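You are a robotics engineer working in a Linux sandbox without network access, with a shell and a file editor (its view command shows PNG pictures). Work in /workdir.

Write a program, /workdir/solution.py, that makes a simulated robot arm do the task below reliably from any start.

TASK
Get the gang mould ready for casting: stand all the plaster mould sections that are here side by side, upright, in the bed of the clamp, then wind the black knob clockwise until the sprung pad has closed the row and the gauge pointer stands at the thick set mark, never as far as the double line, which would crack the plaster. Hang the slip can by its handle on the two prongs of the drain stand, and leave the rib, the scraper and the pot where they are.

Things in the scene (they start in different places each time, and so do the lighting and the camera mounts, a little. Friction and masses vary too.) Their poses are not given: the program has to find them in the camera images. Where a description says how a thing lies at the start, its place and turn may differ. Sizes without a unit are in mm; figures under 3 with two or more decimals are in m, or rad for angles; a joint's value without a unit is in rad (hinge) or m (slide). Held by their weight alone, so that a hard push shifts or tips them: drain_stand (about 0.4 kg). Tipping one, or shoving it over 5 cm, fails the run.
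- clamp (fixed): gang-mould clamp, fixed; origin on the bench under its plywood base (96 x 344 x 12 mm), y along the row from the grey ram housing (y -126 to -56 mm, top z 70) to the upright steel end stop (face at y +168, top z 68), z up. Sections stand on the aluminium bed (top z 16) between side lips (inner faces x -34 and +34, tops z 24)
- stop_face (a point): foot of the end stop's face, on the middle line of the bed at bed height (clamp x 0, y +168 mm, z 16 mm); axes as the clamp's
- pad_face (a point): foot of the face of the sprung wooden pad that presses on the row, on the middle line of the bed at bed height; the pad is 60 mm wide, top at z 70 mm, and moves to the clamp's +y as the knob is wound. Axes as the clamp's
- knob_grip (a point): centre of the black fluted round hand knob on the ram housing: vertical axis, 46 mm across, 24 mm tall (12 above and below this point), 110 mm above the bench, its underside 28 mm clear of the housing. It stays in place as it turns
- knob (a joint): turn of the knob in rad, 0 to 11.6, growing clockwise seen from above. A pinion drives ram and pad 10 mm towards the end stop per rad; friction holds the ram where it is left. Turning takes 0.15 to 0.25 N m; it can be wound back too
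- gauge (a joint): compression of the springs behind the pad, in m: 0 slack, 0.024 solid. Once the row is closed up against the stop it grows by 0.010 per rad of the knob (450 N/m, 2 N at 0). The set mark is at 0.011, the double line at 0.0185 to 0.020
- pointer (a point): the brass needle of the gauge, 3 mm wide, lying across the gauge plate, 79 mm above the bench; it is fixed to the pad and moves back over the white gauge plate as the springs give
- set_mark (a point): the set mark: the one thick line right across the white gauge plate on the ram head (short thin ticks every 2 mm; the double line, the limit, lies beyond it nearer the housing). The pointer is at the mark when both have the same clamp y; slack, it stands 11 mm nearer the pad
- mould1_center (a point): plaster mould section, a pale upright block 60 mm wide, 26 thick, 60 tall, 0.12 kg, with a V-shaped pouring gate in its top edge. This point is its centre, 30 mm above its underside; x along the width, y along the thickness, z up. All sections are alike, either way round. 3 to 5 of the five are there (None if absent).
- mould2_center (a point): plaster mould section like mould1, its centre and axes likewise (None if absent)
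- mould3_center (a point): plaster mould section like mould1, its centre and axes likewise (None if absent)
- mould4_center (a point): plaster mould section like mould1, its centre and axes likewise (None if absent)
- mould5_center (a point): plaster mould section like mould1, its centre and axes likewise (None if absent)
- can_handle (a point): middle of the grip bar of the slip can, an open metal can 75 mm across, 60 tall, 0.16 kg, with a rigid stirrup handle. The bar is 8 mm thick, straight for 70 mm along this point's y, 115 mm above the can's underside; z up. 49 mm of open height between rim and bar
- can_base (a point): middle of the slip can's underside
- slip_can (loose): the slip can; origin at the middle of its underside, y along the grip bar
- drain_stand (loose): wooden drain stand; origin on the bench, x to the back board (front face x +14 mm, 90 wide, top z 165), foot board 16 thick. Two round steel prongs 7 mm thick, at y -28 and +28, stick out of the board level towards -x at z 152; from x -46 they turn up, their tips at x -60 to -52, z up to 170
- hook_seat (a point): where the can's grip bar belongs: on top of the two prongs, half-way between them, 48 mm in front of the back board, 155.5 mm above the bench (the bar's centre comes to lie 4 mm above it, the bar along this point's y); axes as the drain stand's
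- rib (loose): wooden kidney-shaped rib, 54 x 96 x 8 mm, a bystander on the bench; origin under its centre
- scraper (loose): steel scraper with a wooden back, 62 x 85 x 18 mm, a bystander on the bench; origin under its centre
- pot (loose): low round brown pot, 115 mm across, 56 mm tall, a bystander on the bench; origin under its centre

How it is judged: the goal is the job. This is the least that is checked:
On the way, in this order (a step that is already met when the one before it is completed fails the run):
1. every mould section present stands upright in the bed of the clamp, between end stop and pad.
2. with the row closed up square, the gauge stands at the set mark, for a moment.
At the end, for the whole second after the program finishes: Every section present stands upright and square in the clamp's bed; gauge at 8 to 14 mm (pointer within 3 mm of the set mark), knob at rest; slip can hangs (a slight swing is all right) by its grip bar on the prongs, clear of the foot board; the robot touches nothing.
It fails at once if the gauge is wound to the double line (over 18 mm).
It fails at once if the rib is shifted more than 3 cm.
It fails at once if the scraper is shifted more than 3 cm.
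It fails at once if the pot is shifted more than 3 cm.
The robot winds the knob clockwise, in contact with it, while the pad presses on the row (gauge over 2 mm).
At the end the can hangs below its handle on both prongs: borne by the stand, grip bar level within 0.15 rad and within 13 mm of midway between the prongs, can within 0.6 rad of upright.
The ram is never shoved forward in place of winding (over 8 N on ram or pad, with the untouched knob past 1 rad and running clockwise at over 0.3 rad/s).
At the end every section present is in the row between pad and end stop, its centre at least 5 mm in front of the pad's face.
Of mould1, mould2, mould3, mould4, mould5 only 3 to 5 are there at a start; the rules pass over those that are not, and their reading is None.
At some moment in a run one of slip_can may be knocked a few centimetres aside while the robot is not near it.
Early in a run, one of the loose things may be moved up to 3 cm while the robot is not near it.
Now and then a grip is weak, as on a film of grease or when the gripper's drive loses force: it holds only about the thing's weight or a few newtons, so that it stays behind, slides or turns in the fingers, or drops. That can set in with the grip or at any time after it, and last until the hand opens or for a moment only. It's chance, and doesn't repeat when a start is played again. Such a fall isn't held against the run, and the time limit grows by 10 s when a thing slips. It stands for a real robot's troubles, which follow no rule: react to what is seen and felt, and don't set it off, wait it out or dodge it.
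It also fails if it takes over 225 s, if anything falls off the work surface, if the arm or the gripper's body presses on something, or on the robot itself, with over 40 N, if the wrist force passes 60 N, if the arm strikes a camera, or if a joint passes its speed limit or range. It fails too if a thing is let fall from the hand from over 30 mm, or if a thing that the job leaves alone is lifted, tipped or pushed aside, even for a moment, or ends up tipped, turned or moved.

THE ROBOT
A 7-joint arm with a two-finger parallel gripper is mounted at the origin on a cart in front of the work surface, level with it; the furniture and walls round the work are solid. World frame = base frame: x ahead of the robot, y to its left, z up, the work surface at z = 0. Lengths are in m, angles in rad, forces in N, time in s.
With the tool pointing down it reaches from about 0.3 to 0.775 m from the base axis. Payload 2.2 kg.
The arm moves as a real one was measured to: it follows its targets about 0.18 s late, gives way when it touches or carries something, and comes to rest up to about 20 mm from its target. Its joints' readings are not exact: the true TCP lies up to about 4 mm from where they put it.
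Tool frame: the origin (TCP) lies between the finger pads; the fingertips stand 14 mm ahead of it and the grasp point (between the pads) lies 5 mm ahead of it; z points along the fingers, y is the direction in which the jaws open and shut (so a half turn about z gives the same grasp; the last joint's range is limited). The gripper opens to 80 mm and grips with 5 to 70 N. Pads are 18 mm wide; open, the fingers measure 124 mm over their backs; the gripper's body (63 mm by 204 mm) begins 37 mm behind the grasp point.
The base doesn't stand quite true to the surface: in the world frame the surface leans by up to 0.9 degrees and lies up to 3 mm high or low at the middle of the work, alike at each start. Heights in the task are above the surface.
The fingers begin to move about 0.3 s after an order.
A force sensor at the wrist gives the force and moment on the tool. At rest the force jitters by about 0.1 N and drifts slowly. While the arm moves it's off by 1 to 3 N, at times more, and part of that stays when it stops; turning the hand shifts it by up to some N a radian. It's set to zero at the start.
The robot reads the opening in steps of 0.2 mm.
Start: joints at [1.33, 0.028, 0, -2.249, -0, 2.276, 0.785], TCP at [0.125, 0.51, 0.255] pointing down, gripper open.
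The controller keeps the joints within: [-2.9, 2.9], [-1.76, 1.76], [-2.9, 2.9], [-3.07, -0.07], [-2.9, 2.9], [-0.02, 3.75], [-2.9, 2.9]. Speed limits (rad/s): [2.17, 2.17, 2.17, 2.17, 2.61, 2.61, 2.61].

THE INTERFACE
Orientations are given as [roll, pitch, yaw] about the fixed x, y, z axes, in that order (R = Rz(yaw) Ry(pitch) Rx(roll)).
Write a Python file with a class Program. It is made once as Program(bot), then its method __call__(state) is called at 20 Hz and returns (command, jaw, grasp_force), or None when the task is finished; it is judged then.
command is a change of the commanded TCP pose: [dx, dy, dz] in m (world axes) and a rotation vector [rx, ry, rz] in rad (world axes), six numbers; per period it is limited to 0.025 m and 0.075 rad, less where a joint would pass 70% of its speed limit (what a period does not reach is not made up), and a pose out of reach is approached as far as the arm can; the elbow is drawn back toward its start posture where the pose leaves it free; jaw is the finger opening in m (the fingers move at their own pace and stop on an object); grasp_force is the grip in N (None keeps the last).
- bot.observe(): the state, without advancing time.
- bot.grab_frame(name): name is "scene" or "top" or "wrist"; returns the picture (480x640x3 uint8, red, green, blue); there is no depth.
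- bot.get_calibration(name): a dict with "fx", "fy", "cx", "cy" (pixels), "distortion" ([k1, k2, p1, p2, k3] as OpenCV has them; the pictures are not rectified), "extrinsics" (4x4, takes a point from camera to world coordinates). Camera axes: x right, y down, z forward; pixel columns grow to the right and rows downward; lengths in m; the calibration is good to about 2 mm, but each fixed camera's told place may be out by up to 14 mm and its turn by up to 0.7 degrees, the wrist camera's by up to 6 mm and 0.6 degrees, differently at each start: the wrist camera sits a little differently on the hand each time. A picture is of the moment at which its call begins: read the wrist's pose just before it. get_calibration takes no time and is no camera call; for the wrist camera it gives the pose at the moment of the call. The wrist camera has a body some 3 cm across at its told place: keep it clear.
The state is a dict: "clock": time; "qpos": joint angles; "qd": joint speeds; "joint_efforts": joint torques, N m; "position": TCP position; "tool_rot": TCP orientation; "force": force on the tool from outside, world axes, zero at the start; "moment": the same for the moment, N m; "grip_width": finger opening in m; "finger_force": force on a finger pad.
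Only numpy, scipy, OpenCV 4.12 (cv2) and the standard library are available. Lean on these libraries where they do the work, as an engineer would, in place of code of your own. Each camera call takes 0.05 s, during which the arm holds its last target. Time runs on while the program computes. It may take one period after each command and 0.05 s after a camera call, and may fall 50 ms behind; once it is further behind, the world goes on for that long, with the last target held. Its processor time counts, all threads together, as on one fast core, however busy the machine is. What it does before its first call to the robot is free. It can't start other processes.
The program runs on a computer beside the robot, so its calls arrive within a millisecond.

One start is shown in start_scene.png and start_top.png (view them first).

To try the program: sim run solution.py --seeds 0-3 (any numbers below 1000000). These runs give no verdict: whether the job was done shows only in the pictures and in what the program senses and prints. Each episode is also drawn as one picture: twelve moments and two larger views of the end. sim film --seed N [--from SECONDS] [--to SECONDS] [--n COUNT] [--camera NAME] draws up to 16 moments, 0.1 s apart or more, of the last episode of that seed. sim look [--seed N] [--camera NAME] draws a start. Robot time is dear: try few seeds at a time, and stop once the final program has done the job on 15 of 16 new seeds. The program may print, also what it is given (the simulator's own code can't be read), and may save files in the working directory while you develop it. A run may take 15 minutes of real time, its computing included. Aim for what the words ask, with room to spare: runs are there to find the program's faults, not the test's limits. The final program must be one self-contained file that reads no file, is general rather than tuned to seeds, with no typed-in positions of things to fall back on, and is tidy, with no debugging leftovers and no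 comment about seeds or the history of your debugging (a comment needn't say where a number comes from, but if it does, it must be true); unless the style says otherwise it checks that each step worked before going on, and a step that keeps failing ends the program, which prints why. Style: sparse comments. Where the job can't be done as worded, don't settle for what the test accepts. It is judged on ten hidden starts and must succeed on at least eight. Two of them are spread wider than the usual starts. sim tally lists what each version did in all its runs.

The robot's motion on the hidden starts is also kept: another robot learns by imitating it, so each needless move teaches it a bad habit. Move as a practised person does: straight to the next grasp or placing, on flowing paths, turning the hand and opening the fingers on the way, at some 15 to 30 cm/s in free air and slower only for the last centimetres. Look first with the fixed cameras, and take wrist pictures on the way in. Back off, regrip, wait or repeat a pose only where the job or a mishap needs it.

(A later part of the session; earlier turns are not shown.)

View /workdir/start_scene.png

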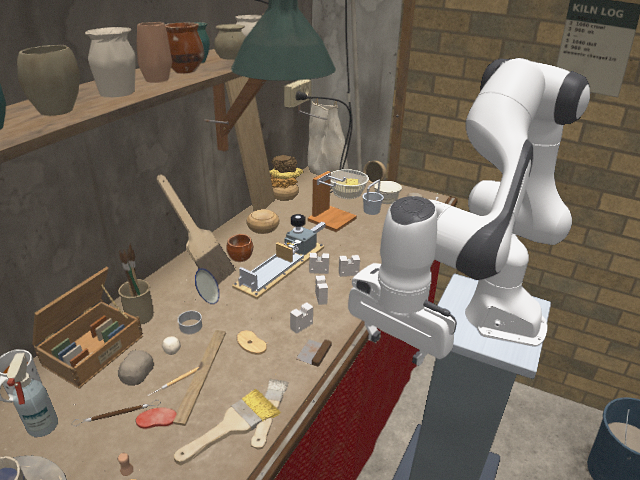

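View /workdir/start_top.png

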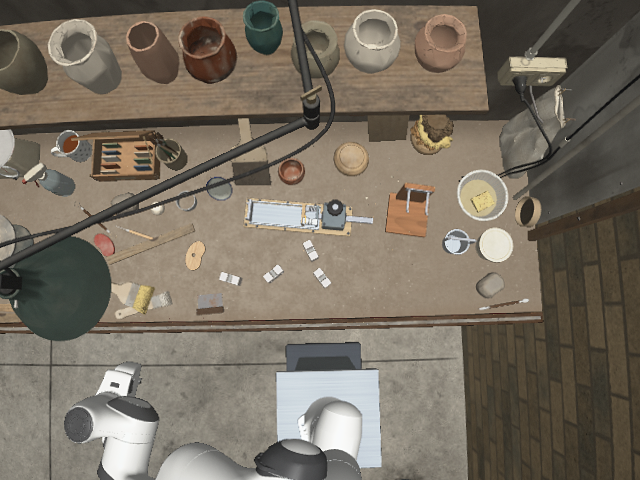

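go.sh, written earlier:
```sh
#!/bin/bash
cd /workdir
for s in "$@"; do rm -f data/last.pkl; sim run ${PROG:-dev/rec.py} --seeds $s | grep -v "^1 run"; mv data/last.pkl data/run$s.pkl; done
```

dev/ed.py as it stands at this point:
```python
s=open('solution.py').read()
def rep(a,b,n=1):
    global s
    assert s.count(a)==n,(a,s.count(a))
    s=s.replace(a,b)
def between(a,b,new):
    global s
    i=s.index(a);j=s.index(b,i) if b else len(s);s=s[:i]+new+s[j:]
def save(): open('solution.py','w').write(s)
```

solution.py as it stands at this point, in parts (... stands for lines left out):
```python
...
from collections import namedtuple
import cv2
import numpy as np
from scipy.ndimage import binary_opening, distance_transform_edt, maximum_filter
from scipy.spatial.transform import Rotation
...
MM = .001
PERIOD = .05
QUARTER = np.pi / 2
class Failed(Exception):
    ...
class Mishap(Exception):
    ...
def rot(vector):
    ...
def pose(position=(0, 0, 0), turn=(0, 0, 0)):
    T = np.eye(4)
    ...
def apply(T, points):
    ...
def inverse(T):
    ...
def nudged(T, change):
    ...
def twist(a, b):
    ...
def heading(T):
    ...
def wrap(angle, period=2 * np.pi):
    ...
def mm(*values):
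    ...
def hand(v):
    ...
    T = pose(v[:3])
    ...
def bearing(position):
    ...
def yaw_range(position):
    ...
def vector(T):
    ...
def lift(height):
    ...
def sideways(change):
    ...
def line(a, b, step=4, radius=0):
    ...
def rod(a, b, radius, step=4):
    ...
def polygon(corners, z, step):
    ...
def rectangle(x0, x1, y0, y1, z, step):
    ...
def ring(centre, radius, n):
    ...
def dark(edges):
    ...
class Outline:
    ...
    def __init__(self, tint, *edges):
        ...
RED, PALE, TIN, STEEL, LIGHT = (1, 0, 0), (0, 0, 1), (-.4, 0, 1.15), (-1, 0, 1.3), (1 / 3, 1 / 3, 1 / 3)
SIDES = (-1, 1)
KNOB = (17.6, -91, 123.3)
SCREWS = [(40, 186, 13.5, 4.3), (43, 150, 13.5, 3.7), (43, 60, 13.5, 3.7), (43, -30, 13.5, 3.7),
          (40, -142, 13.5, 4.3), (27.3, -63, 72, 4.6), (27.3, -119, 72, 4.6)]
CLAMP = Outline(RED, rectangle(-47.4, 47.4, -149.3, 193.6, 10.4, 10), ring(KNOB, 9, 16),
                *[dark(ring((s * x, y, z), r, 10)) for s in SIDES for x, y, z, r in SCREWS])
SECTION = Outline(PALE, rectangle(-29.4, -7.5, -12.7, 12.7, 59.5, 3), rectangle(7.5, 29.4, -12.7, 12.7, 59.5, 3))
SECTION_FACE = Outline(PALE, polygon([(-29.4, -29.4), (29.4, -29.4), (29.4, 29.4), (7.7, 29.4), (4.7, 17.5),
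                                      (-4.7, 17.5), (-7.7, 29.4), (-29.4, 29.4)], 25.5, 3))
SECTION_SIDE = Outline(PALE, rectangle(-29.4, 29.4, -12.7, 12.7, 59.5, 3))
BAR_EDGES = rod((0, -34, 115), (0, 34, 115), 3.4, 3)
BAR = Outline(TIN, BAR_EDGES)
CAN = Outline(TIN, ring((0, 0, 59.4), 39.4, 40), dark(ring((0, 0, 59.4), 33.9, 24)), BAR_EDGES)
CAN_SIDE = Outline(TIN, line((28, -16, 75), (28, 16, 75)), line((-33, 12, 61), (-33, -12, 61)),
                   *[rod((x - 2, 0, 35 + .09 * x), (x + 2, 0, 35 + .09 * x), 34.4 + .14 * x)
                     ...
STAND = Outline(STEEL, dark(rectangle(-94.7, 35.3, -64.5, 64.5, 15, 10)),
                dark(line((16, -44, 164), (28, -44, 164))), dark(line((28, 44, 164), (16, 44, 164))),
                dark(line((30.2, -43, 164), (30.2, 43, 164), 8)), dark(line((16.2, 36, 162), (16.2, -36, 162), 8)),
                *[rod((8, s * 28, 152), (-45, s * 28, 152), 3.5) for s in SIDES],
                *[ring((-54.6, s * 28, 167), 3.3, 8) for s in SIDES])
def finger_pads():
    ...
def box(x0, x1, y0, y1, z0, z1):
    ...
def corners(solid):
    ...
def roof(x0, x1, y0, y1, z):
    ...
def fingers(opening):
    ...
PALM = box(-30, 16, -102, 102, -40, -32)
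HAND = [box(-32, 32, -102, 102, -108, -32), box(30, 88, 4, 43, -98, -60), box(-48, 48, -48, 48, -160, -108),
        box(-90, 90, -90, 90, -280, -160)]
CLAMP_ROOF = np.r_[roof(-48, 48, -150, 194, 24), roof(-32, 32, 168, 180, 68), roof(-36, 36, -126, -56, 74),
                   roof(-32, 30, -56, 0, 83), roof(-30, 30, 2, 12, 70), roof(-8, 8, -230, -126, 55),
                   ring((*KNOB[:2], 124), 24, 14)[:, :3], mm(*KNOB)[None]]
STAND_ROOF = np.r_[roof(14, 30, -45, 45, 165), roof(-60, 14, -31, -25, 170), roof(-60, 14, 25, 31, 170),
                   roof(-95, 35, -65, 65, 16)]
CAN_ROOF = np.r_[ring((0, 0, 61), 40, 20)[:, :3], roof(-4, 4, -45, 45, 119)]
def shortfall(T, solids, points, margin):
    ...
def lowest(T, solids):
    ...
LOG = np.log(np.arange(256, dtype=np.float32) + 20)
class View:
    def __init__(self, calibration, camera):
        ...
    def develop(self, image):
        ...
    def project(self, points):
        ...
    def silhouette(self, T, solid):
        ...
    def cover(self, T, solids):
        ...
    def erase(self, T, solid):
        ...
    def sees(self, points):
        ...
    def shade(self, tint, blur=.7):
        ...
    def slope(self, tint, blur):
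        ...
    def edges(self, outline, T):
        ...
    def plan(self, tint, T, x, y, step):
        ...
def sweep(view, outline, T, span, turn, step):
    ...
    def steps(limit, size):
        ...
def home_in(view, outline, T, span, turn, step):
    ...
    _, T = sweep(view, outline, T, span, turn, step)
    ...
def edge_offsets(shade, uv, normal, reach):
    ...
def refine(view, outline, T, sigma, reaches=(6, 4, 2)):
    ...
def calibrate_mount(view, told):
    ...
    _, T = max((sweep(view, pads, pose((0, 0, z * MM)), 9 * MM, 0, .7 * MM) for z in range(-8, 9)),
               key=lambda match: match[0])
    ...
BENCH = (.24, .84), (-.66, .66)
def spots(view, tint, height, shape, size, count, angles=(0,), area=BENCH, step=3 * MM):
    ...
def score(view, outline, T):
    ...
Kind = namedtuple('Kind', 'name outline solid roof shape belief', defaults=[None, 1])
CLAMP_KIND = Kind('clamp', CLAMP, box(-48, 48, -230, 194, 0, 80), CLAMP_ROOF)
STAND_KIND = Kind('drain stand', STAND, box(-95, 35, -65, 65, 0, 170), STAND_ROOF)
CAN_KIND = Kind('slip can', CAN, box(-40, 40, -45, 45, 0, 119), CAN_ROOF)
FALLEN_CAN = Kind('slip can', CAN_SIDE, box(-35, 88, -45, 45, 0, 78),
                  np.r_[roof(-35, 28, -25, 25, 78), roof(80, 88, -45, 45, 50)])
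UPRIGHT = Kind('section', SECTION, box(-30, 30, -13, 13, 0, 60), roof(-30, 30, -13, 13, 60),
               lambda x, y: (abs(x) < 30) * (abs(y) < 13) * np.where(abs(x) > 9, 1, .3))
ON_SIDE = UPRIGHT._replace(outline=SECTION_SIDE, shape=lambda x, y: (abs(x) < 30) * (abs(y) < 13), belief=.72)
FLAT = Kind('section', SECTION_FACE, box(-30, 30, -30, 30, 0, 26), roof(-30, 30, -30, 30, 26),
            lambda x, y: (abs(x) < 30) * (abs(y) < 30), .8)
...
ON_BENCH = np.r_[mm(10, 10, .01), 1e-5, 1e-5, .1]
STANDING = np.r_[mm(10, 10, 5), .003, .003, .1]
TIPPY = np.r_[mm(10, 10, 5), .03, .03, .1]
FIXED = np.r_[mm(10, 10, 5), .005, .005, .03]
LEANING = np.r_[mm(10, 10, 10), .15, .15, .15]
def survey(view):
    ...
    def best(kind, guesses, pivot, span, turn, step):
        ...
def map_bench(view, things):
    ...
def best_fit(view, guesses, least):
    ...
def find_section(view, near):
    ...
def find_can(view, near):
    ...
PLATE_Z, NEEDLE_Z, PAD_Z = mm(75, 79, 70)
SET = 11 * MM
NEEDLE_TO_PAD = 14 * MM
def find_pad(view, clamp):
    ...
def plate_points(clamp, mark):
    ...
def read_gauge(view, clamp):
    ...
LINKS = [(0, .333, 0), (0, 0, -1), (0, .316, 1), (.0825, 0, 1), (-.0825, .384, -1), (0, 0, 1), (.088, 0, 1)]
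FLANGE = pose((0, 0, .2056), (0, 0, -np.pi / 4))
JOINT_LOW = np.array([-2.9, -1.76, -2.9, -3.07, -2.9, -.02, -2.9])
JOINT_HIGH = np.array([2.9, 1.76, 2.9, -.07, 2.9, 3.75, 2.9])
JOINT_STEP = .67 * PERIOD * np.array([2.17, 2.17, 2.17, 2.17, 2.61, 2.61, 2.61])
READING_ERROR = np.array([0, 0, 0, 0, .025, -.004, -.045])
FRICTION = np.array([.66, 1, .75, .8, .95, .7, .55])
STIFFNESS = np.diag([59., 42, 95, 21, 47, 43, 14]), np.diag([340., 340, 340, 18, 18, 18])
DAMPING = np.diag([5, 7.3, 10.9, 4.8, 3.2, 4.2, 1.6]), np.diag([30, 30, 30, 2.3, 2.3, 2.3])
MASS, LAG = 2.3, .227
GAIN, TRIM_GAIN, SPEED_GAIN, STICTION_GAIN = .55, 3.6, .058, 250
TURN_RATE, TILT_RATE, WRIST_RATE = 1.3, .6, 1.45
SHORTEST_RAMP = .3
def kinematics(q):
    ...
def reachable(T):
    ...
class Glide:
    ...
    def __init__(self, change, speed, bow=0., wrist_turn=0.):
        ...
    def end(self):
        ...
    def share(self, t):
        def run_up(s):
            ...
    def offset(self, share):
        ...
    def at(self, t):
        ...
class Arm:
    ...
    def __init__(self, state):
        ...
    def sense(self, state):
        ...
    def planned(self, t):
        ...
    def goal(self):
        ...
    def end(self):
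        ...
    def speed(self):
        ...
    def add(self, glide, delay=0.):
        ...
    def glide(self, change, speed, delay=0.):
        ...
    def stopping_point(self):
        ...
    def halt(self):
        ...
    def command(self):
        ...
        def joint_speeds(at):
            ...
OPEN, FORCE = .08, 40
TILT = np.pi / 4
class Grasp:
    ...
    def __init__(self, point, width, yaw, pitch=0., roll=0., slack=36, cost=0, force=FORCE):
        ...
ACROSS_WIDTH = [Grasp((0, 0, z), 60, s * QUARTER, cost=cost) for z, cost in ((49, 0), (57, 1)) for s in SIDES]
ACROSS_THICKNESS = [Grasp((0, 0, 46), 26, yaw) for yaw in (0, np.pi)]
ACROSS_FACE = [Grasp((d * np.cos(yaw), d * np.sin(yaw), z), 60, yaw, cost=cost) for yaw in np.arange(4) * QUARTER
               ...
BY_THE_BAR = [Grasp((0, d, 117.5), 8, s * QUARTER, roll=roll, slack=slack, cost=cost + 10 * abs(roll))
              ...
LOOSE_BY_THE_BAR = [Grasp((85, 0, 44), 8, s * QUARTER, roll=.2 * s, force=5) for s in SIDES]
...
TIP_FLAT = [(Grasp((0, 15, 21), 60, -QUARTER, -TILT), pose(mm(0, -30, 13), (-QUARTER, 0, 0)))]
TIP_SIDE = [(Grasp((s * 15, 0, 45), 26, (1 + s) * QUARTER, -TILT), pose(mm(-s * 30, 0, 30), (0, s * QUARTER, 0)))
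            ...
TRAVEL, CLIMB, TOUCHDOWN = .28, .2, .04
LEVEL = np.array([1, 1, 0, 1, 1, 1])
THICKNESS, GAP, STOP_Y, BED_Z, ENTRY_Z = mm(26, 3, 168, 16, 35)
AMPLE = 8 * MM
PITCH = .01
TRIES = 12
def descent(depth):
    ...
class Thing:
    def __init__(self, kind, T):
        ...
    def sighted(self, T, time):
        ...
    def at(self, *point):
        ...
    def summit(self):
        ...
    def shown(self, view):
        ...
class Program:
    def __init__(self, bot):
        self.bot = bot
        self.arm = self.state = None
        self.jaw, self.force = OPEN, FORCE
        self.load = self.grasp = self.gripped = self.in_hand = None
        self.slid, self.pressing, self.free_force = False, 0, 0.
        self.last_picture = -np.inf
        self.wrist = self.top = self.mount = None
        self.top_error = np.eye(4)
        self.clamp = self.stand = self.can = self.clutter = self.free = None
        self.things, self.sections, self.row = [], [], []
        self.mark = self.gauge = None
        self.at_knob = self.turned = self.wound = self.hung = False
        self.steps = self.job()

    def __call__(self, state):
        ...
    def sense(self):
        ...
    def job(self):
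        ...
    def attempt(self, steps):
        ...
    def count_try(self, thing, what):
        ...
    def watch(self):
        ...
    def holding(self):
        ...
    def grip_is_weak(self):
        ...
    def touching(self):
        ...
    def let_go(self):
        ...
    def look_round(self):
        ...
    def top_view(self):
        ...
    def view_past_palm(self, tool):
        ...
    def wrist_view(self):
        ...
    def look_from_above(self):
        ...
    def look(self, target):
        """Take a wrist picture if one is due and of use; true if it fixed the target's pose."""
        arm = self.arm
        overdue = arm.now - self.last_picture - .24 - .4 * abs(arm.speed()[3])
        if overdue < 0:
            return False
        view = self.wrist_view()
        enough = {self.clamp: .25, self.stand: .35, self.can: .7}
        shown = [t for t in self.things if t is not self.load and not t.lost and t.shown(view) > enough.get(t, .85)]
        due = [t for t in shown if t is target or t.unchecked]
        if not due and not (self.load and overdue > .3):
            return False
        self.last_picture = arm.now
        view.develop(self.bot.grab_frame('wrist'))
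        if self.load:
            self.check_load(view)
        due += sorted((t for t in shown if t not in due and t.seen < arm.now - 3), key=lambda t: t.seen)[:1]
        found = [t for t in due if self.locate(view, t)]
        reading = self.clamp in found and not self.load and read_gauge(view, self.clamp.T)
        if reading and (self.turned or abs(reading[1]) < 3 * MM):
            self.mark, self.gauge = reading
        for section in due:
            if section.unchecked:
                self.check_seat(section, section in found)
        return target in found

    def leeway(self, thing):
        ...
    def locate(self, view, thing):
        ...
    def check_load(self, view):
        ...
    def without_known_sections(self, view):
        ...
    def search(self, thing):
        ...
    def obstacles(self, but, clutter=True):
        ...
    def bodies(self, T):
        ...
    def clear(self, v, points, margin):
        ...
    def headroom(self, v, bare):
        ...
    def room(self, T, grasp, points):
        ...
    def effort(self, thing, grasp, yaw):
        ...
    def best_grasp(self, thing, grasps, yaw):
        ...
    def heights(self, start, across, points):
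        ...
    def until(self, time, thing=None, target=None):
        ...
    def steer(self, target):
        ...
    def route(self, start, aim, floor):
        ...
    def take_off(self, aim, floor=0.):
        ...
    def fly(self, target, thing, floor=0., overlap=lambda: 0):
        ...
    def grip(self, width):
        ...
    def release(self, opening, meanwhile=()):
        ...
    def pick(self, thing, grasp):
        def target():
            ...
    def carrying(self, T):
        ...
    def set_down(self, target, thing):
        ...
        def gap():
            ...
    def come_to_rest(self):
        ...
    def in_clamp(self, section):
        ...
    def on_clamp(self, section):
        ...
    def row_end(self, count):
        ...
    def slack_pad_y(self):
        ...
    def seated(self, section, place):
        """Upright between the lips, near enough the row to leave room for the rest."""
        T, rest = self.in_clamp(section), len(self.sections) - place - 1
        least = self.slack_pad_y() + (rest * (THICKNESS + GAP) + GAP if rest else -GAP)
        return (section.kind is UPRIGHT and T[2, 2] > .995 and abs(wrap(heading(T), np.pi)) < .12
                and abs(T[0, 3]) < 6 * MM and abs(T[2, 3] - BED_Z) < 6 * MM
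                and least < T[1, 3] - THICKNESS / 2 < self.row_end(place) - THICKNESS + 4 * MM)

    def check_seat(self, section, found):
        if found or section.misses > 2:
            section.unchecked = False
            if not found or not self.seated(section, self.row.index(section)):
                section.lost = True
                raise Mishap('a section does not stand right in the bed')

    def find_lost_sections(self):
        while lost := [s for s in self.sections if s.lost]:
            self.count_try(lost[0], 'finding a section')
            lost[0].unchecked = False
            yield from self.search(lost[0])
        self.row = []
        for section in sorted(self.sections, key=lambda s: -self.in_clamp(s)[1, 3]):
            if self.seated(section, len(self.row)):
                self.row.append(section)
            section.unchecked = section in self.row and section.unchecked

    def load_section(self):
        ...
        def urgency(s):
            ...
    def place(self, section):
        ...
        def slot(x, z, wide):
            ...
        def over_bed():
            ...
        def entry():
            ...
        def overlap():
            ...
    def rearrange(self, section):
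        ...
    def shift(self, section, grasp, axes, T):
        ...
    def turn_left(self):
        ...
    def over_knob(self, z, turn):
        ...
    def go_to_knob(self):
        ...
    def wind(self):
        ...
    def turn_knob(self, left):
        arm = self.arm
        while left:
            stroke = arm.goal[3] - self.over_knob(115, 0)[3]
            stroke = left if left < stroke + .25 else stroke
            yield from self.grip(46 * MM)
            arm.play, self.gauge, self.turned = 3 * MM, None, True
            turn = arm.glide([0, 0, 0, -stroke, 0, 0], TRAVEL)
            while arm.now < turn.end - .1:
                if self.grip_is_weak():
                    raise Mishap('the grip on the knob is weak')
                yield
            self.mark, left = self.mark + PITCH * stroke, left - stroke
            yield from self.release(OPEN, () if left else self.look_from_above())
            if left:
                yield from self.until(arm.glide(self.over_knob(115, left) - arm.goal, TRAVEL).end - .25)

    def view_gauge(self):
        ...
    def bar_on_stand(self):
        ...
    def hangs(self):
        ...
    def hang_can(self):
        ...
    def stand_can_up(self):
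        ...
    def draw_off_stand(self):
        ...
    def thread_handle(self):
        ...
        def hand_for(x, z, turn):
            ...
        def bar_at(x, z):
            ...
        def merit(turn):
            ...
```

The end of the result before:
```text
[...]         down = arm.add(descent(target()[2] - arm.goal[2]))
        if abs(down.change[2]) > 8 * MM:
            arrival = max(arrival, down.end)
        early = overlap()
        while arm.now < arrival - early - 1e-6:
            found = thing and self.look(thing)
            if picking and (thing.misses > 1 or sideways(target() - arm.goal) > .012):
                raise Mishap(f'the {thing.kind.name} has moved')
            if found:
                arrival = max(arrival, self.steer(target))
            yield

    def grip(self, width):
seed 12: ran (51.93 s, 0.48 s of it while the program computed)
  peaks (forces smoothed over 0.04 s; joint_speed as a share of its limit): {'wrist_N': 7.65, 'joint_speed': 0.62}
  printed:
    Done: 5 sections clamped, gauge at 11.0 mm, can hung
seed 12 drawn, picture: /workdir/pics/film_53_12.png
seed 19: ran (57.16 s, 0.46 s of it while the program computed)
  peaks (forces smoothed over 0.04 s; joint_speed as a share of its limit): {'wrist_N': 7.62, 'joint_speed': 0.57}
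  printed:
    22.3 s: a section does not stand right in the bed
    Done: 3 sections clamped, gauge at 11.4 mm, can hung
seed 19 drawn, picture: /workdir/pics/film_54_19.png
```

```bash
cd /workdir && python3 dev/show.py 19 phases | sed -n '20,50p'; python3 dev/show.py 19 notes 19 28; python3 dev/show.py 19 pics 20.5 25.5 locate,search
```

View /workdir/dev/m.png

```text
17.53 load_section/pick/grip [0.2 0.4 0.4]
17.78 load_section/place/fly [0.  0.1 0.2]
19.08 load_section/place/until [0.6 2.3 0.9]
19.88 load_section/place/set_down [-0.7 -1.4  0.7]
21.03 load_section/place/release [ 0.8 -1.   0.4]
21.38 load_section/go_to_knob/fly [ 0.3 -1.2 -0. ]
22.38 let_go/release [ 2.6  1.8 -2.2]
22.43 let_go/until [ 3.1  2.3 -0.7]
22.73 load_section/pick/fly [ 0.8 -1.   1.2]
24.78 load_section/pick/grip/until [-0.3  1.4  0.2]
25.13 load_section/pick/grip [-0.8 -0.8 -0.3]
25.45 load_section/place/fly [-0.3  0.3 -0.2]
27.45 load_section/place/set_down [1.8 0.1 0.9]
28.55 load_section/place/release [ 0.1 -1.   0.3]
28.90 load_section/go_to_knob/fly [-0.5 -0.8 -2.3]
31.55 wind/turn_knob/grip/until [0.8 0.5 0.5]
31.90 wind/turn_knob/grip [-0.3 -0.5  0.6]
32.30 wind/turn_knob [-0.6 -0.4  0.4]
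36.45 wind/turn_knob/release [-0.2 -0.3  0.1]
36.80 wind/turn_knob/until [-0.6 -0.6  0.3]
40.70 wind/turn_knob/grip/until [0.2 0.1 0.3]
41.05 wind/turn_knob/grip [0.2 0.6 0.3]
41.45 wind/turn_knob [ 0.7 -0.3  2.1]
45.50 wind/turn_knob/release [-0.4  0.9  1.9]
45.85 wind/view_gauge [-0.5  0.7  2. ]
47.15 hang_can/pick/fly [ 1.9 -0.8  0. ]
49.75 hang_can/pick/grip/until [-1.3 -0.6  0.5]
50.10 hang_can/pick/grip [-3.5 -1.4  0. ]
50.55 hang_can/thread_handle/fly [-0.2  0.8  1.8]
51.60 hang_can/thread_handle/until [ 2.4 -1.8 -0.1]
52.25 hang_can/thread_handle [ 0.9 -1.8 -1.3]
19.28 held s1 [ 0.7  0.1 58.7] [3141.6   -0.  1570.8] 0.82 tcp [527.2  76.1  91.4] 
19.28 locate clamp [622.6  23.    3.5] [  -3.2   -4.1 -194.6] 0.57 tcp [527.2  76.1  91.4] 
19.63 held s1 [ 0.5  0.1 58.7] [3141.6   -0.  1570.8] 0.82 tcp [544.5 115.5  92.2] 
19.63 locate clamp [625.6  20.7  -1.1] [  -4.2   -4.5 -182.5] 0.38 tcp [544.5 115.5  92.2] 
19.93 held s1 [ 0.7  0.2 58.6] [3141.6   -0.  1570.8] 0.78 tcp [586.  116.1  89.3] 
19.93 locate clamp [626.5  20.4  -0.7] [  -4.7   -4.2 -177.3] 0.51 tcp [586.  116.1  89.3] 
19.93 locate s2 [655.5 170.2  13. ] [  -2.2   -2.3 -178.4] 0.7 tcp [586.  116.1  89.3] 
20.28 held s1 [ 0.6  0.2 58.6] [3141.6   -0.  1570.8] 0.75 tcp [631.  106.8  88.8] 
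20.28 locate clamp [626.4  21.   -2.2] [  -4.1   -4.4 -181.5] 0.65 tcp [631.  106.8  88.8] 
22.33 locate clamp [625.4  19.8  -3.1] [  -2.8   -5.2 -167.6] 0.53 tcp [635.8  56.  150.1] 
22.33 locate s1 [640.1 116.9  18.2] [  -4.1   -4.4 -153.5] 0.53 tcp [635.8  56.  150.1] 
22.33 locate s0 [643.1 137.8  19. ] [   3.7    3.  2983.9] 0.57 tcp [635.8  56.  150.1] 
22.33 gauge None
22.68 locate s1 [640.4 111.   14.4] [  -4.1   -4.3 -165. ] 0.85 tcp [633.5  24.  145.2] 
22.78 locate s0 [645.3 141.5  16.1] [   3.6    2.9 2969.3] 0.85 tcp [633.8  15.8 145.3] 
23.58 locate s0 [645.5 142.5  20.7] [   3.6    2.9 2964.6] 0.62 tcp [638.8  62.2 142.6] 
23.58 locate s2 [655.5 172.8  13.2] [  -2.2   -2.3 -204.7] 0.71 tcp [638.8  62.2 142.6] 
24.03 locate s0 [649.1 146.1  18.4] [   3.6    2.9 2954. ] 0.68 tcp [644.8 118.5 136.5] 
24.38 locate s0 [647.1 143.9  12.3] [   3.6    2.9 2955.3] 0.88 tcp [644.5 143.2 119.7] 
24.68 locate s0 [648.2 144.8  13.9] [   3.7    2.9 2957.1] 0.9 tcp [647.7 143.5  90.8] 
25.50 held s0 [-0.5  0.  56.2] [-3141.6     0.  -1570.8] 0.85 tcp [648.3 144.7  69.9] 
25.50 locate clamp [625.2  21.   -1.9] [  -2.6   -5.1 -182. ] 0.73 tcp [648.3 144.7  69.9] 
25.85 held s0 [-0.3  0.1 56.1] [-3141.6     0.  -1570.8] 0.83 tcp [648.8 145.5  71.7] 
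25.85 locate clamp [625.5  21.1  -1.5] [  -2.4   -5.  -182.2] 0.73 tcp [648.8 145.5  71.7] 
26.15 held s0 [-0.5  0.1 56.5] [-3141.6     0.  -1570.8] 0.73 tcp [649.6 146.7 107.5] 
26.15 locate clamp [625.2  21.2  -0.4] [  -2.4   -4.9 -182.1] 0.79 tcp [649.6 146.7 107.5] 
26.50 held s0 [-0.3  0.1 56.2] [-3141.6     0.  -1570.8] 0.85 tcp [644.1 135.3 140.4] 
26.50 locate clamp [625.1  20.5  -2.3] [  -2.9   -5.  -182.4] 0.62 tcp [644.1 135.3 140.4] 
26.80 held s0 [-0.4  0.1 56.2] [-3141.6     0.  -1570.8] 0.8 tcp [636.2  82.5 139.1] 
26.80 locate clamp [625.6  21.   -2.1] [  -2.8   -5.1 -181.4] 0.51 tcp [636.2  82.5 139.1] 
26.80 locate s1 [642.7 112.1  16.2] [  -4.1   -4.4 -168.3] 0.73 tcp [636.2  82.5 139.1] 
27.10 held s0 [-0.3  0.1 56.1] [-3141.6     0.  -1570.8] 0.78 tcp [632.9  71.4 134.7] 
27.10 locate clamp [625.7  21.4  -2.6] [  -2.7   -5.2 -181.2] 0.67 tcp [632.9  71.4 134.7] 
27.40 held s0 [-0.3  0.1 56.1] [-3141.6     0.  -1570.8] 0.8 tcp [632.8  73.3 113.7] 
27.40 locate clamp [625.8  21.3  -3. ] [  -2.6   -5.2 -180.8] 0.62 tcp [632.8  73.3 113.7] 
27.70 held s0 [-0.4  0.1 56.2] [-3141.6     0.  -1570.8] 0.82 tcp [634.2  75.   94.2] 
27.70 locate clamp [625.9  21.1  -2.4] [  -2.4   -5.2 -181.3] 0.56 tcp [634.2  75.   94.2] 
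28.00 held s0 [-0.3  0.1 56.2] [-3141.6     0.  -1570.8] 0.8 tcp [635.2  76.1  86.4] 
28.00 locate clamp [625.7  21.2  -2.1] [  -2.4   -5.2 -181.5] 0.56 tcp [635.2  76.1  86.4]
```

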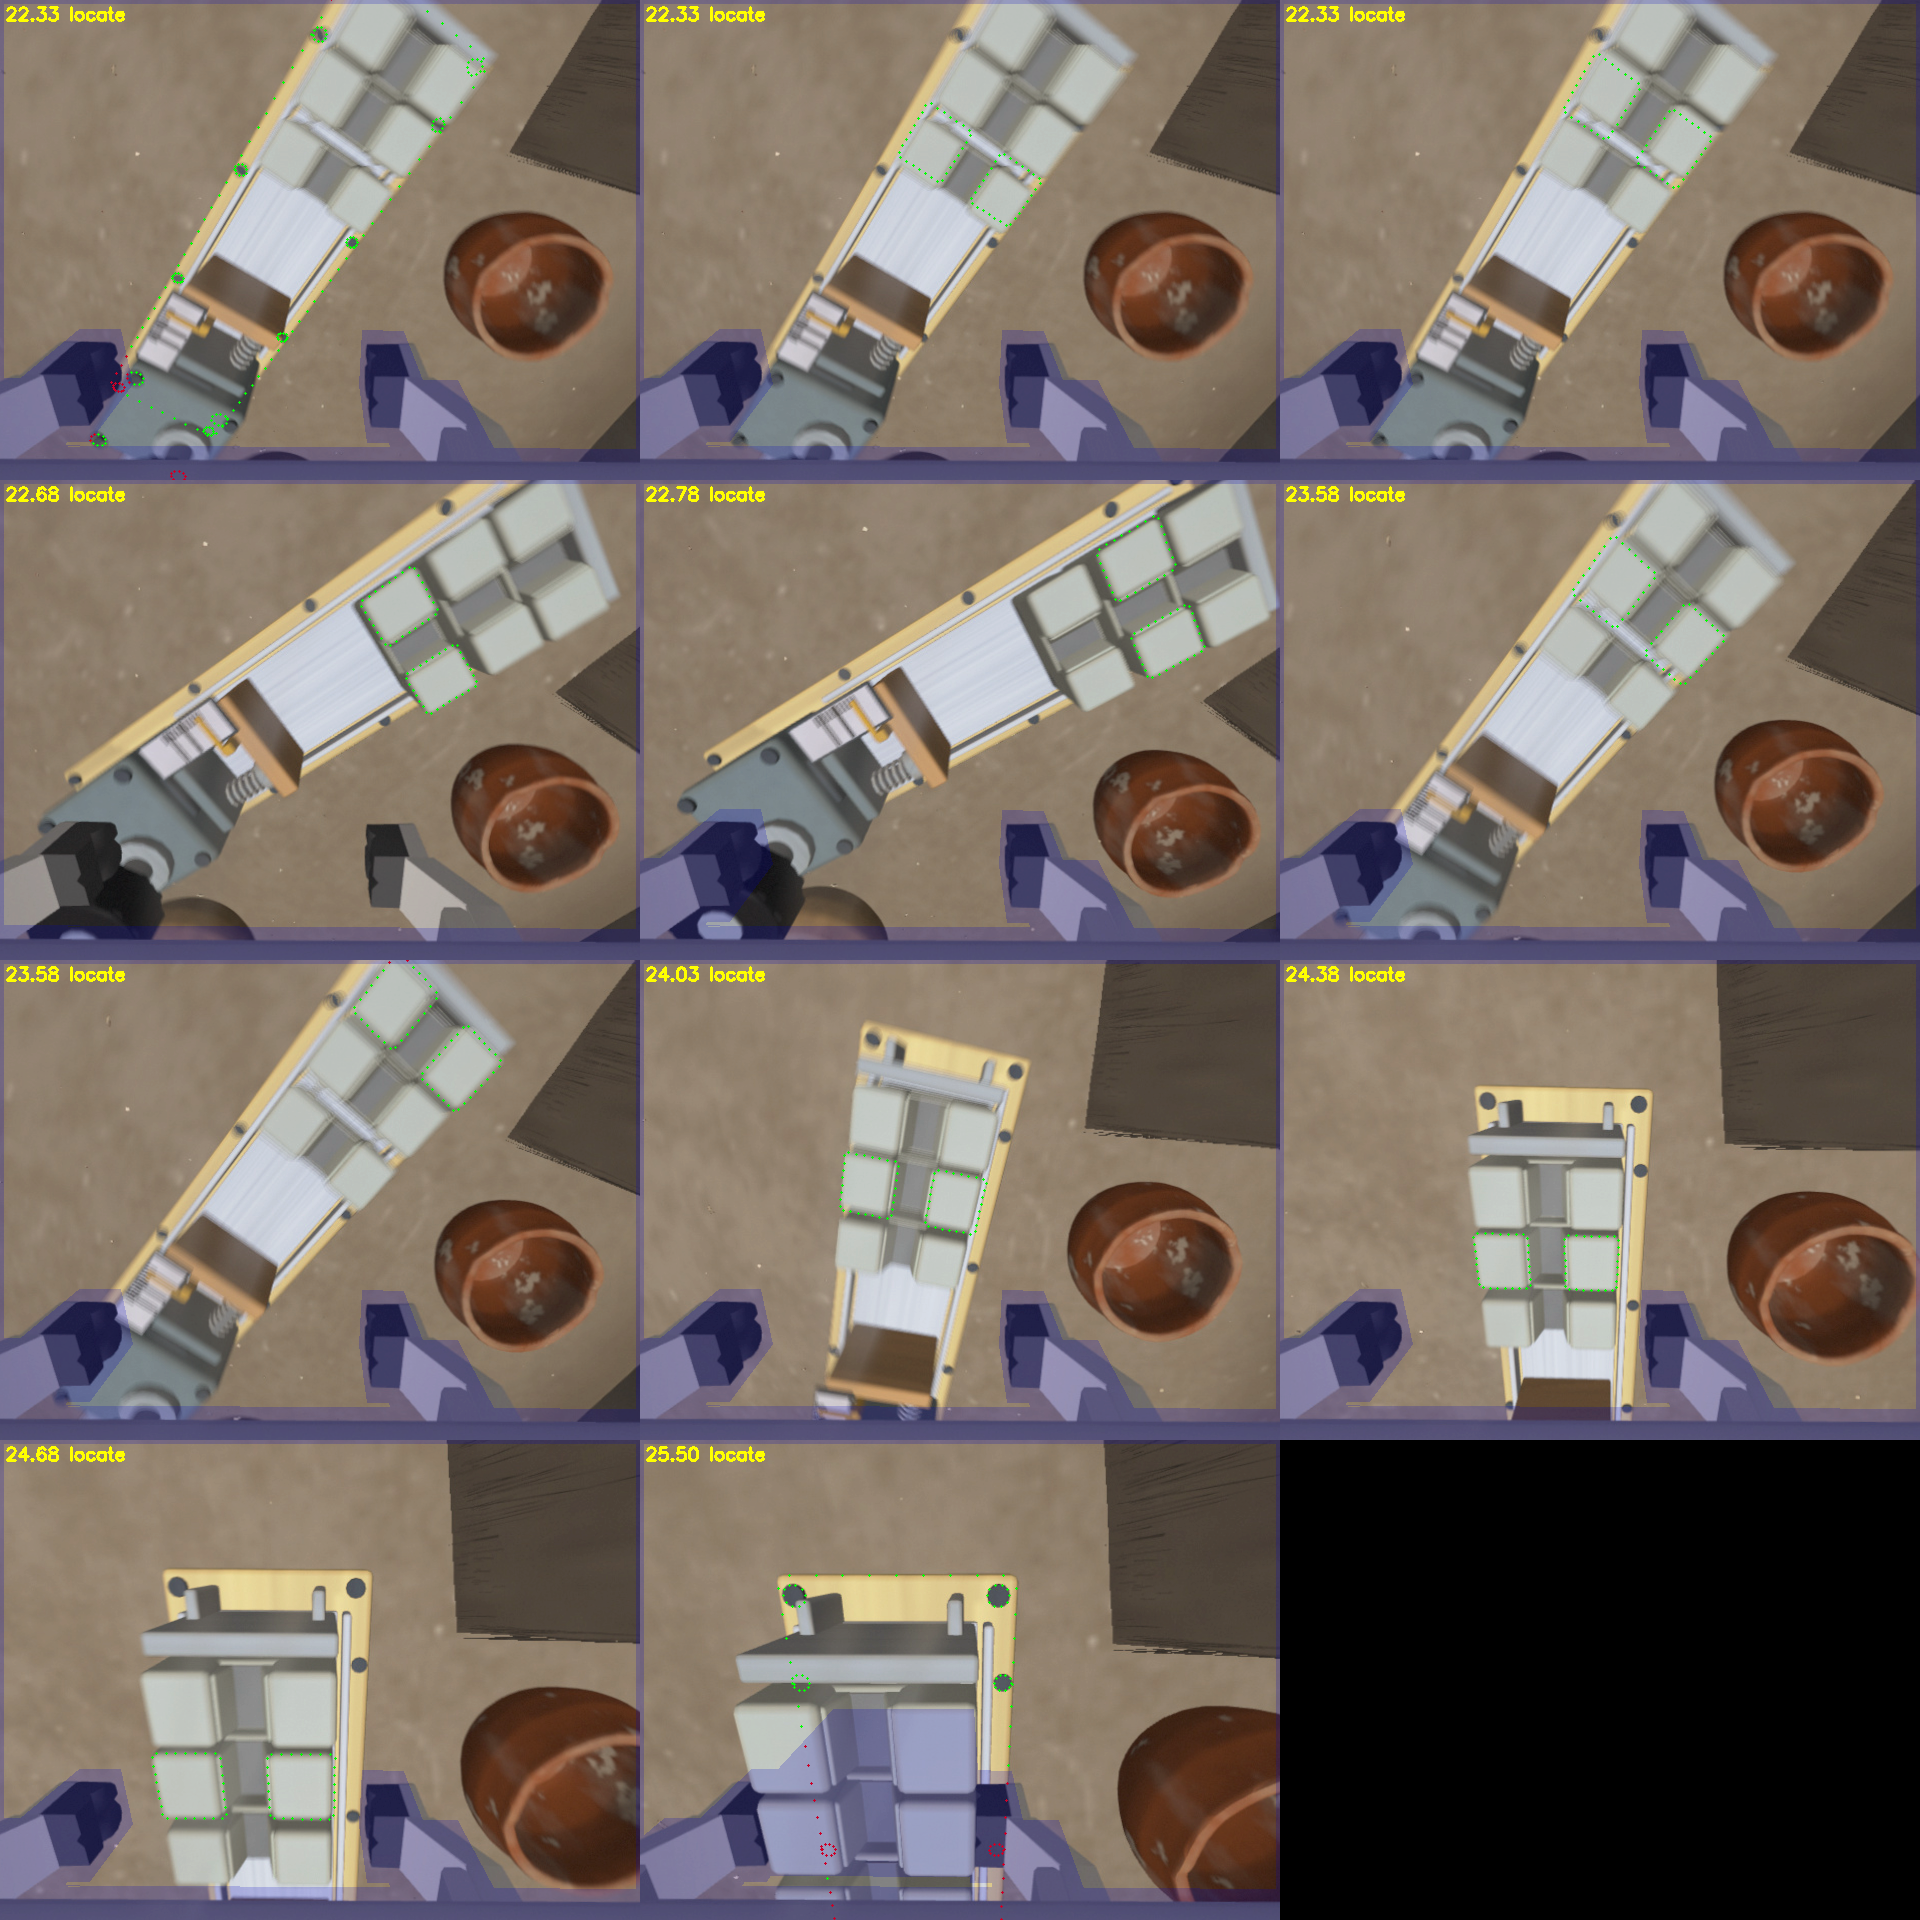

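```bash
cd /workdir && python3 - <<'E'
exec(open('dev/ed.py').read())
rep("""            return False
        if thing is self.clamp or all(t.seen < 0""","""            return False
        if thing in self.row and not thing.lost:  # Where the hand left it is surer than a slanting picture.
            if (abs(twist(thing.T, T)) > np.r_[mm(8, 8, 10), .1, .1, .15]).any():
                return False
            T = thing.T
        if thing is self.clamp or all(t.seen < 0""")
rep("""        for section in due:
            if section.unchecked:
                self.check_seat(section, section in found)
""","""        for section in [t for t in due if t.unchecked]:
            section.unchecked = section not in found
            if section.misses > 2:
                section.lost = True
                raise Mishap('a section does not stand right in the bed')
""")
between("    def check_seat(self","    def find_lost_sections","    def find_lost_sections")
save()
E
grep -n "def find_lost_sections" -A14 solution.py; grep -n "def between" -A6 dev/ed.py
```

```text
1230:    def find_lost_sections    def find_lost_sections(self):
1231-        while lost := [s for s in self.sections if s.lost]:
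1232-            self.count_try(lost[0], 'finding a section')
1233-            lost[0].unchecked = False
1234-            yield from self.search(lost[0])
1235-        self.row = []
1236-        for section in sorted(self.sections, key=lambda s: -self.in_clamp(s)[1, 3]):
1237-            if self.seated(section, len(self.row)):
1238-                self.row.append(section)
1239-            section.unchecked = section in self.row and section.unchecked
1240-
1241-    def load_section(self):
1242-        if any(s.lost for s in self.sections):
1243-            yield from self.find_lost_sections()
1244-        waiting = [s for s in self.sections if s not in self.row]
6:def between(a,b,new):
7-    global s
8-    i=s.index(a);j=s.index(b,i) if b else len(s);s=s[:i]+new+s[j:]
9-def save(): open('solution.py','w').write(s)
```

```bash
cd /workdir && python3 - <<'E'
exec(open('dev/ed.py').read())
rep("    def find_lost_sections    def find_lost_sections(self):","    def find_lost_sections(self):")
rep("""        if reading and (self.turned or abs(reading[1]) < 3 * MM):
            self.mark, self.gauge = reading
""","""        if reading:  # A surprising reading counts only if the next one agrees with it.
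            if abs(reading[1] - self.expected_gauge) < 1.5 * MM:
                self.mark, self.gauge = reading
            self.expected_gauge = reading[1]
""")
rep("self.at_knob = self.turned = self.wound = self.hung = False","self.expected_gauge = 0.\n        self.at_knob = self.wound = self.hung = False")
rep("arm.play, self.gauge, self.turned = 3 * MM, None, True","arm.play, self.gauge, self.expected_gauge = 3 * MM, None, SET")
save()
E
sed -n '/    def look(self/,/def leeway/p' solution.py; dev/go.sh 0 6 100 101
```

```text
    def look(self, target):
        """Take a wrist picture if one is due and of use; true if it fixed the target's pose."""
        arm = self.arm
        overdue = arm.now - self.last_picture - .24 - .4 * abs(arm.speed()[3])
        if overdue < 0:
            return False
        view = self.wrist_view()
        enough = {self.clamp: .25, self.stand: .35, self.can: .7}
        shown = [t for t in self.things if t is not self.load and not t.lost and t.shown(view) > enough.get(t, .85)]
        due = [t for t in shown if t is target or t.unchecked]
        if not due and not (self.load and overdue > .3):
            return False
        self.last_picture = arm.now
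        view.develop(self.bot.grab_frame('wrist'))
        if self.load:
            self.check_load(view)
        due += sorted((t for t in shown if t not in due and t.seen < arm.now - 3), key=lambda t: t.seen)[:1]
        found = [t for t in due if self.locate(view, t)]
        reading = self.clamp in found and not self.load and read_gauge(view, self.clamp.T)
        if reading:  # A surprising reading counts only if the next one agrees with it.
            if abs(reading[1] - self.expected_gauge) < 1.5 * MM:
                self.mark, self.gauge = reading
            self.expected_gauge = reading[1]
        for section in [t for t in due if t.unchecked]:
            section.unchecked = section not in found
            if section.misses > 2:
                section.lost = True
                raise Mishap('a section does not stand right in the bed')
        return target in found

    def leeway(self, thing):
seed 0: ran (52.55 s, 0.55 s of it while the program computed)
  peaks (forces smoothed over 0.04 s; joint_speed as a share of its limit): {'wrist_N': 7.69, 'joint_speed': 0.58}
  printed:
    Done: 5 sections clamped, gauge at 11.0 mm, can hung
seed 0 drawn, picture: /workdir/pics/film_55_0.png
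seed 6: ran (30.95 s, 0.35 s of it while the program computed)
  peaks (forces smoothed over 0.04 s; joint_speed as a share of its limit): {'wrist_N': 5.79, 'joint_speed': 0.62}
  printed:
    10.6 s: the grip on the section is weak
    Stopped: a section lies where it cannot be gripped
seed 6 drawn, picture: /workdir/pics/film_56_6.png
seed 100: ran (49.68 s, 0.38 s of it while the program computed)
  peaks (forces smoothed over 0.04 s; joint_speed as a share of its limit): {'wrist_N': 6.74, 'joint_speed': 0.58}
  printed:
    Done: 3 sections clamped, gauge at 11.1 mm, can hung
seed 100 drawn, picture: /workdir/pics/film_57_100.png
seed 101: ran (56.36 s, 0.51 s of it while the program computed)
  peaks (forces smoothed over 0.04 s; joint_speed as a share of its limit): {'wrist_N': 4.97, 'joint_speed': 0.58}
  printed:
    46.0 s: the slip can slipped out
    Done: 5 sections clamped, gauge at 10.8 mm, can hung
seed 101 drawn, picture: /workdir/pics/film_58_101.png
```

View /workdir/pics/film_56_6.png

```bash
cd /workdir && python3 dev/show.py 6 phases | tail -22; python3 dev/show.py 6 notes 0 40 locate | grep -v clamp; python3 dev/show.py 6 notes 0 40 locate | grep clamp | tail -1; cat dev/room.py; ls data/start*
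```

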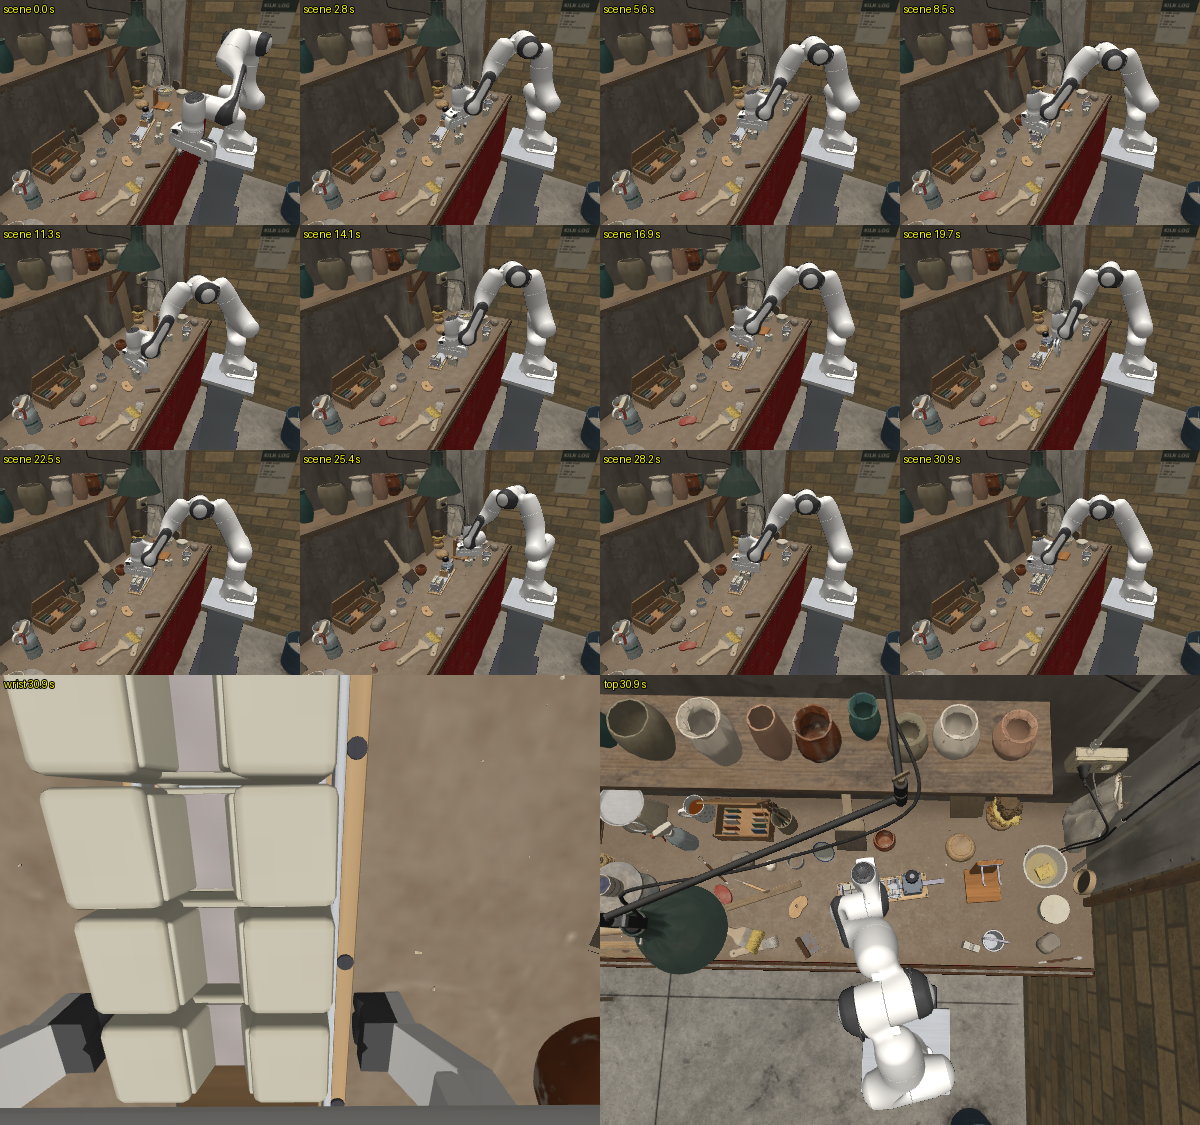

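```text
11.74 load_section/pick/fly [-0.6  0.8 -0.7]
12.19 load_section/pick/grip/until [ 0.5  0.2 -0.2]
12.54 load_section/pick/grip [ 1.5  0.5 -0.7]
12.79 load_section/place/fly [ 0.6 -0.3 -0.5]
13.74 load_section/place/until [-2.7  0.5 -3.8]
14.54 load_section/place/set_down [-1.9 -0.4  0.2]
15.69 load_section/place/release [ 0.8 -0.5 -0.3]
16.04 load_section/pick/fly [ 0.2 -0.6 -1.2]
18.59 load_section/pick/grip/until [-0.4  1.2  0.3]
18.94 load_section/pick/grip [0.3 0.2 1.5]
19.19 load_section/place/fly [-0.4 -0.2  1.3]
20.54 load_section/place/until [ 2.9  1.6 -1.1]
21.39 load_section/place/set_down [-0.8 -0.9  0.7]
22.49 load_section/place/release [ 0.5  0.5 -0.1]
22.84 load_section/pick/fly [-0.1 -0.1  0.4]
25.29 load_section/pick/grip/until [-0.8  1.   0.1]
25.64 load_section/pick/grip [-0.3  0.   1.3]
25.89 load_section/place/fly [-0.6  0.2  1.2]
27.24 load_section/place/until [-0.1  1.   0.8]
28.09 load_section/place/set_down [-2.1 -1.9  0.4]
29.19 load_section/place/release [ 1.2 -1.4 -0.1]
29.54  [ 0.2 -0.9 -0.7]
2.09 locate s2 [421.8 180.9  -1.7] [  -0.1   -0.1 1119.7] 0.88 tcp [338.3 264.5 151.2] 
2.09 locate s4 [502.7 327.9  -2.7] [   0.1    0.2 2864.1] 0.75 tcp [338.3 264.5 151.2] 
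2.54 locate s2 [424.2 177.9  -4.8] [  -0.2   -0.1 1112.6] 0.95 tcp [407.5 192.8 123.5] 
2.84 locate s2 [424.8 177.4  -5.9] [  -0.3   -0.  1112.5] 0.92 tcp [422.3 179.8 112.5] 
3.14 locate s2 [424.7 177.4  -6. ] [  -0.4    0.1 1112.8] 0.93 tcp [422.8 180.9 105.2] 
3.44 locate s2 [424.4 177.9  -5.6] [  -0.7    0.2 1115.7] 0.88 tcp [424.3 178.2  75.1] 
8.39 locate s4 [507.6 329.5  -6.5] [   0.     0.1 2851.5] 0.87 tcp [540.4 273.5 113.8] 
8.74 locate s4 [507.4 329.4  -6.5] [   0.1    0.2 2851. ] 0.92 tcp [501.9 323.4 113.5] 
9.04 locate s4 [507.5 329.6  -6.2] [   0.2    0.2 2851.7] 0.9 tcp [506.5 327.9 111.3] 
9.34 locate s4 [507.5 329.6  -6.2] [   0.3    0.2 2850.8] 0.9 tcp [507.4 329.4 106.1] 
9.64 locate s4 [507.6 329.8  -6.1] [   0.4    0.2 2850.5] 0.93 tcp [507.7 328.5  84.4] 
11.69 locate s4 [509.  333.3  -3.3] [   1.1   -0.5 2837.4] 0.67 tcp [508.4 328.9  46.1] 
11.94 locate s4 [508.8 333.2  -3.5] [   1.1   -0.4 2837. ] 0.71 tcp [508.  329.4  45.9] 
17.04 locate s4 [573.6 200.   11.6] [    5.5     3.3 -2980.7] 0.58 tcp [538.4 148.6 112.9] 
17.59 locate s1 [482.9  60.5  -4.6] [   0.     0.1 1789.8] 0.92 tcp [497.7  85.9 111.3] 
17.99 locate s1 [482.8  60.2  -5.1] [   0.     0.1 1792.2] 0.9 tcp [481.1  63.1 110.5] 
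18.29 locate s1 [483.   60.2  -4.9] [   0.1    0.  1791.4] 0.92 tcp [481.   59.6  96.4] 
21.34 locate s2 [568.3 227.3   9.9] [ -2.7  -1.4 139.6] 0.76 tcp [515.  155.8  78.1] 
21.34 locate s4 [573.  200.3  11.5] [    5.5     3.4 -2984.2] 0.45 tcp [515.  155.8  78.1] 
23.44 locate s1 [578.5 173.1  13. ] [    7.8     5.8 -2992.3] 0.73 tcp [576.2 158.1  92.9] 
23.44 locate s4 [573.9 200.3  11.9] [    5.4     3.2 -2985. ] 0.73 tcp [576.2 158.1  92.9] 
24.19 locate s3 [ 497.4 -157.1   -2.8] [ -0.2  -0.  569.4] 0.8 tcp [528.4 -24.3 143.7] 
24.54 locate s3 [ 497.2 -156.4   -1.9] [ -0.3   0.  564.5] 0.9 tcp [ 508.4 -103.2  144.7] 
24.84 locate s3 [ 497.3 -157.1   -3. ] [ -0.3  -0.  563.6] 0.95 tcp [ 495.9 -150.9  135.3] 
25.14 locate s3 [ 497.3 -156.9   -3. ] [ -0.5   0.1 563.9] 0.95 tcp [ 495.4 -156.5   95.5] 
27.99 locate s1 [576.7 173.2  14.4] [    7.7     5.7 -2971.5] 0.52 tcp [510.  125.3  78.1] 
28.29 locate s4 [573.6 200.1  10.8] [    5.5     3.4 -2983.6] 0.87 tcp [557.4 130.8  78.8] 
28.59 locate clamp [591.7  78.8  -3.2] [ -8.2  -6.2 145. ] 0.54 tcp [581.7 135.4  77.5] 
import sys,pickle;sys.path.insert(0,'.');sys.path.insert(0,'dev')
from top import *
import glob
for k in range(24):
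    d=pickle.load(open(f'data/start{k}.pkl','rb'));c,im=d['top'];v=View(c,c['extrinsics']).develop(im)
    cl,st,can,secs=survey(v);p=Program(None);p.clamp,p.stand,p.can=Thing(CLAMP_KIND,cl),Thing(STAND_KIND,st),Thing(CAN_KIND,can)
    p.sections=[Thing(UPRIGHT,T) for T in secs];p.things=[p.clamp,p.stand,p.can]+p.sections;p.clutter=np.zeros((0,3));out=[]
    allt=p.things
    for s in p.sections:
        p.things=[p.clamp,p.stand,p.can,s]
        r=[p.best_grasp(s,[Grasp((0,0,z),60,q*QUARTER) for q in SIDES],1.5)[0]*1000 for z in (46,52,57)]
        if min(r)<8: out.append((np.round(p.in_clamp(s)[:2,3]*1000),round(heading(p.in_clamp(s)),1),r))
    p.things=[p.clamp,p.stand,p.can];r,g=p.best_grasp(p.can,BY_THE_BAR,-1.4)
    print(k,out,'can',r*1000,vector(can@g.T)[3:])
data/start0.pkl
data/start1.pkl
data/start10.pkl
data/start11.pkl
data/start12.pkl
data/start13.pkl
data/start14.pkl
data/start15.pkl
data/start16.pkl
data/start17.pkl
data/start18.pkl
data/start19.pkl
data/start2.pkl
data/start20.pkl
data/start21.pkl
data/start22.pkl
data/start23.pkl
data/start3.pkl
data/start4.pkl
data/start5.pkl
data/start6.pkl
data/start7.pkl
data/start8.pkl
data/start9.pkl
```

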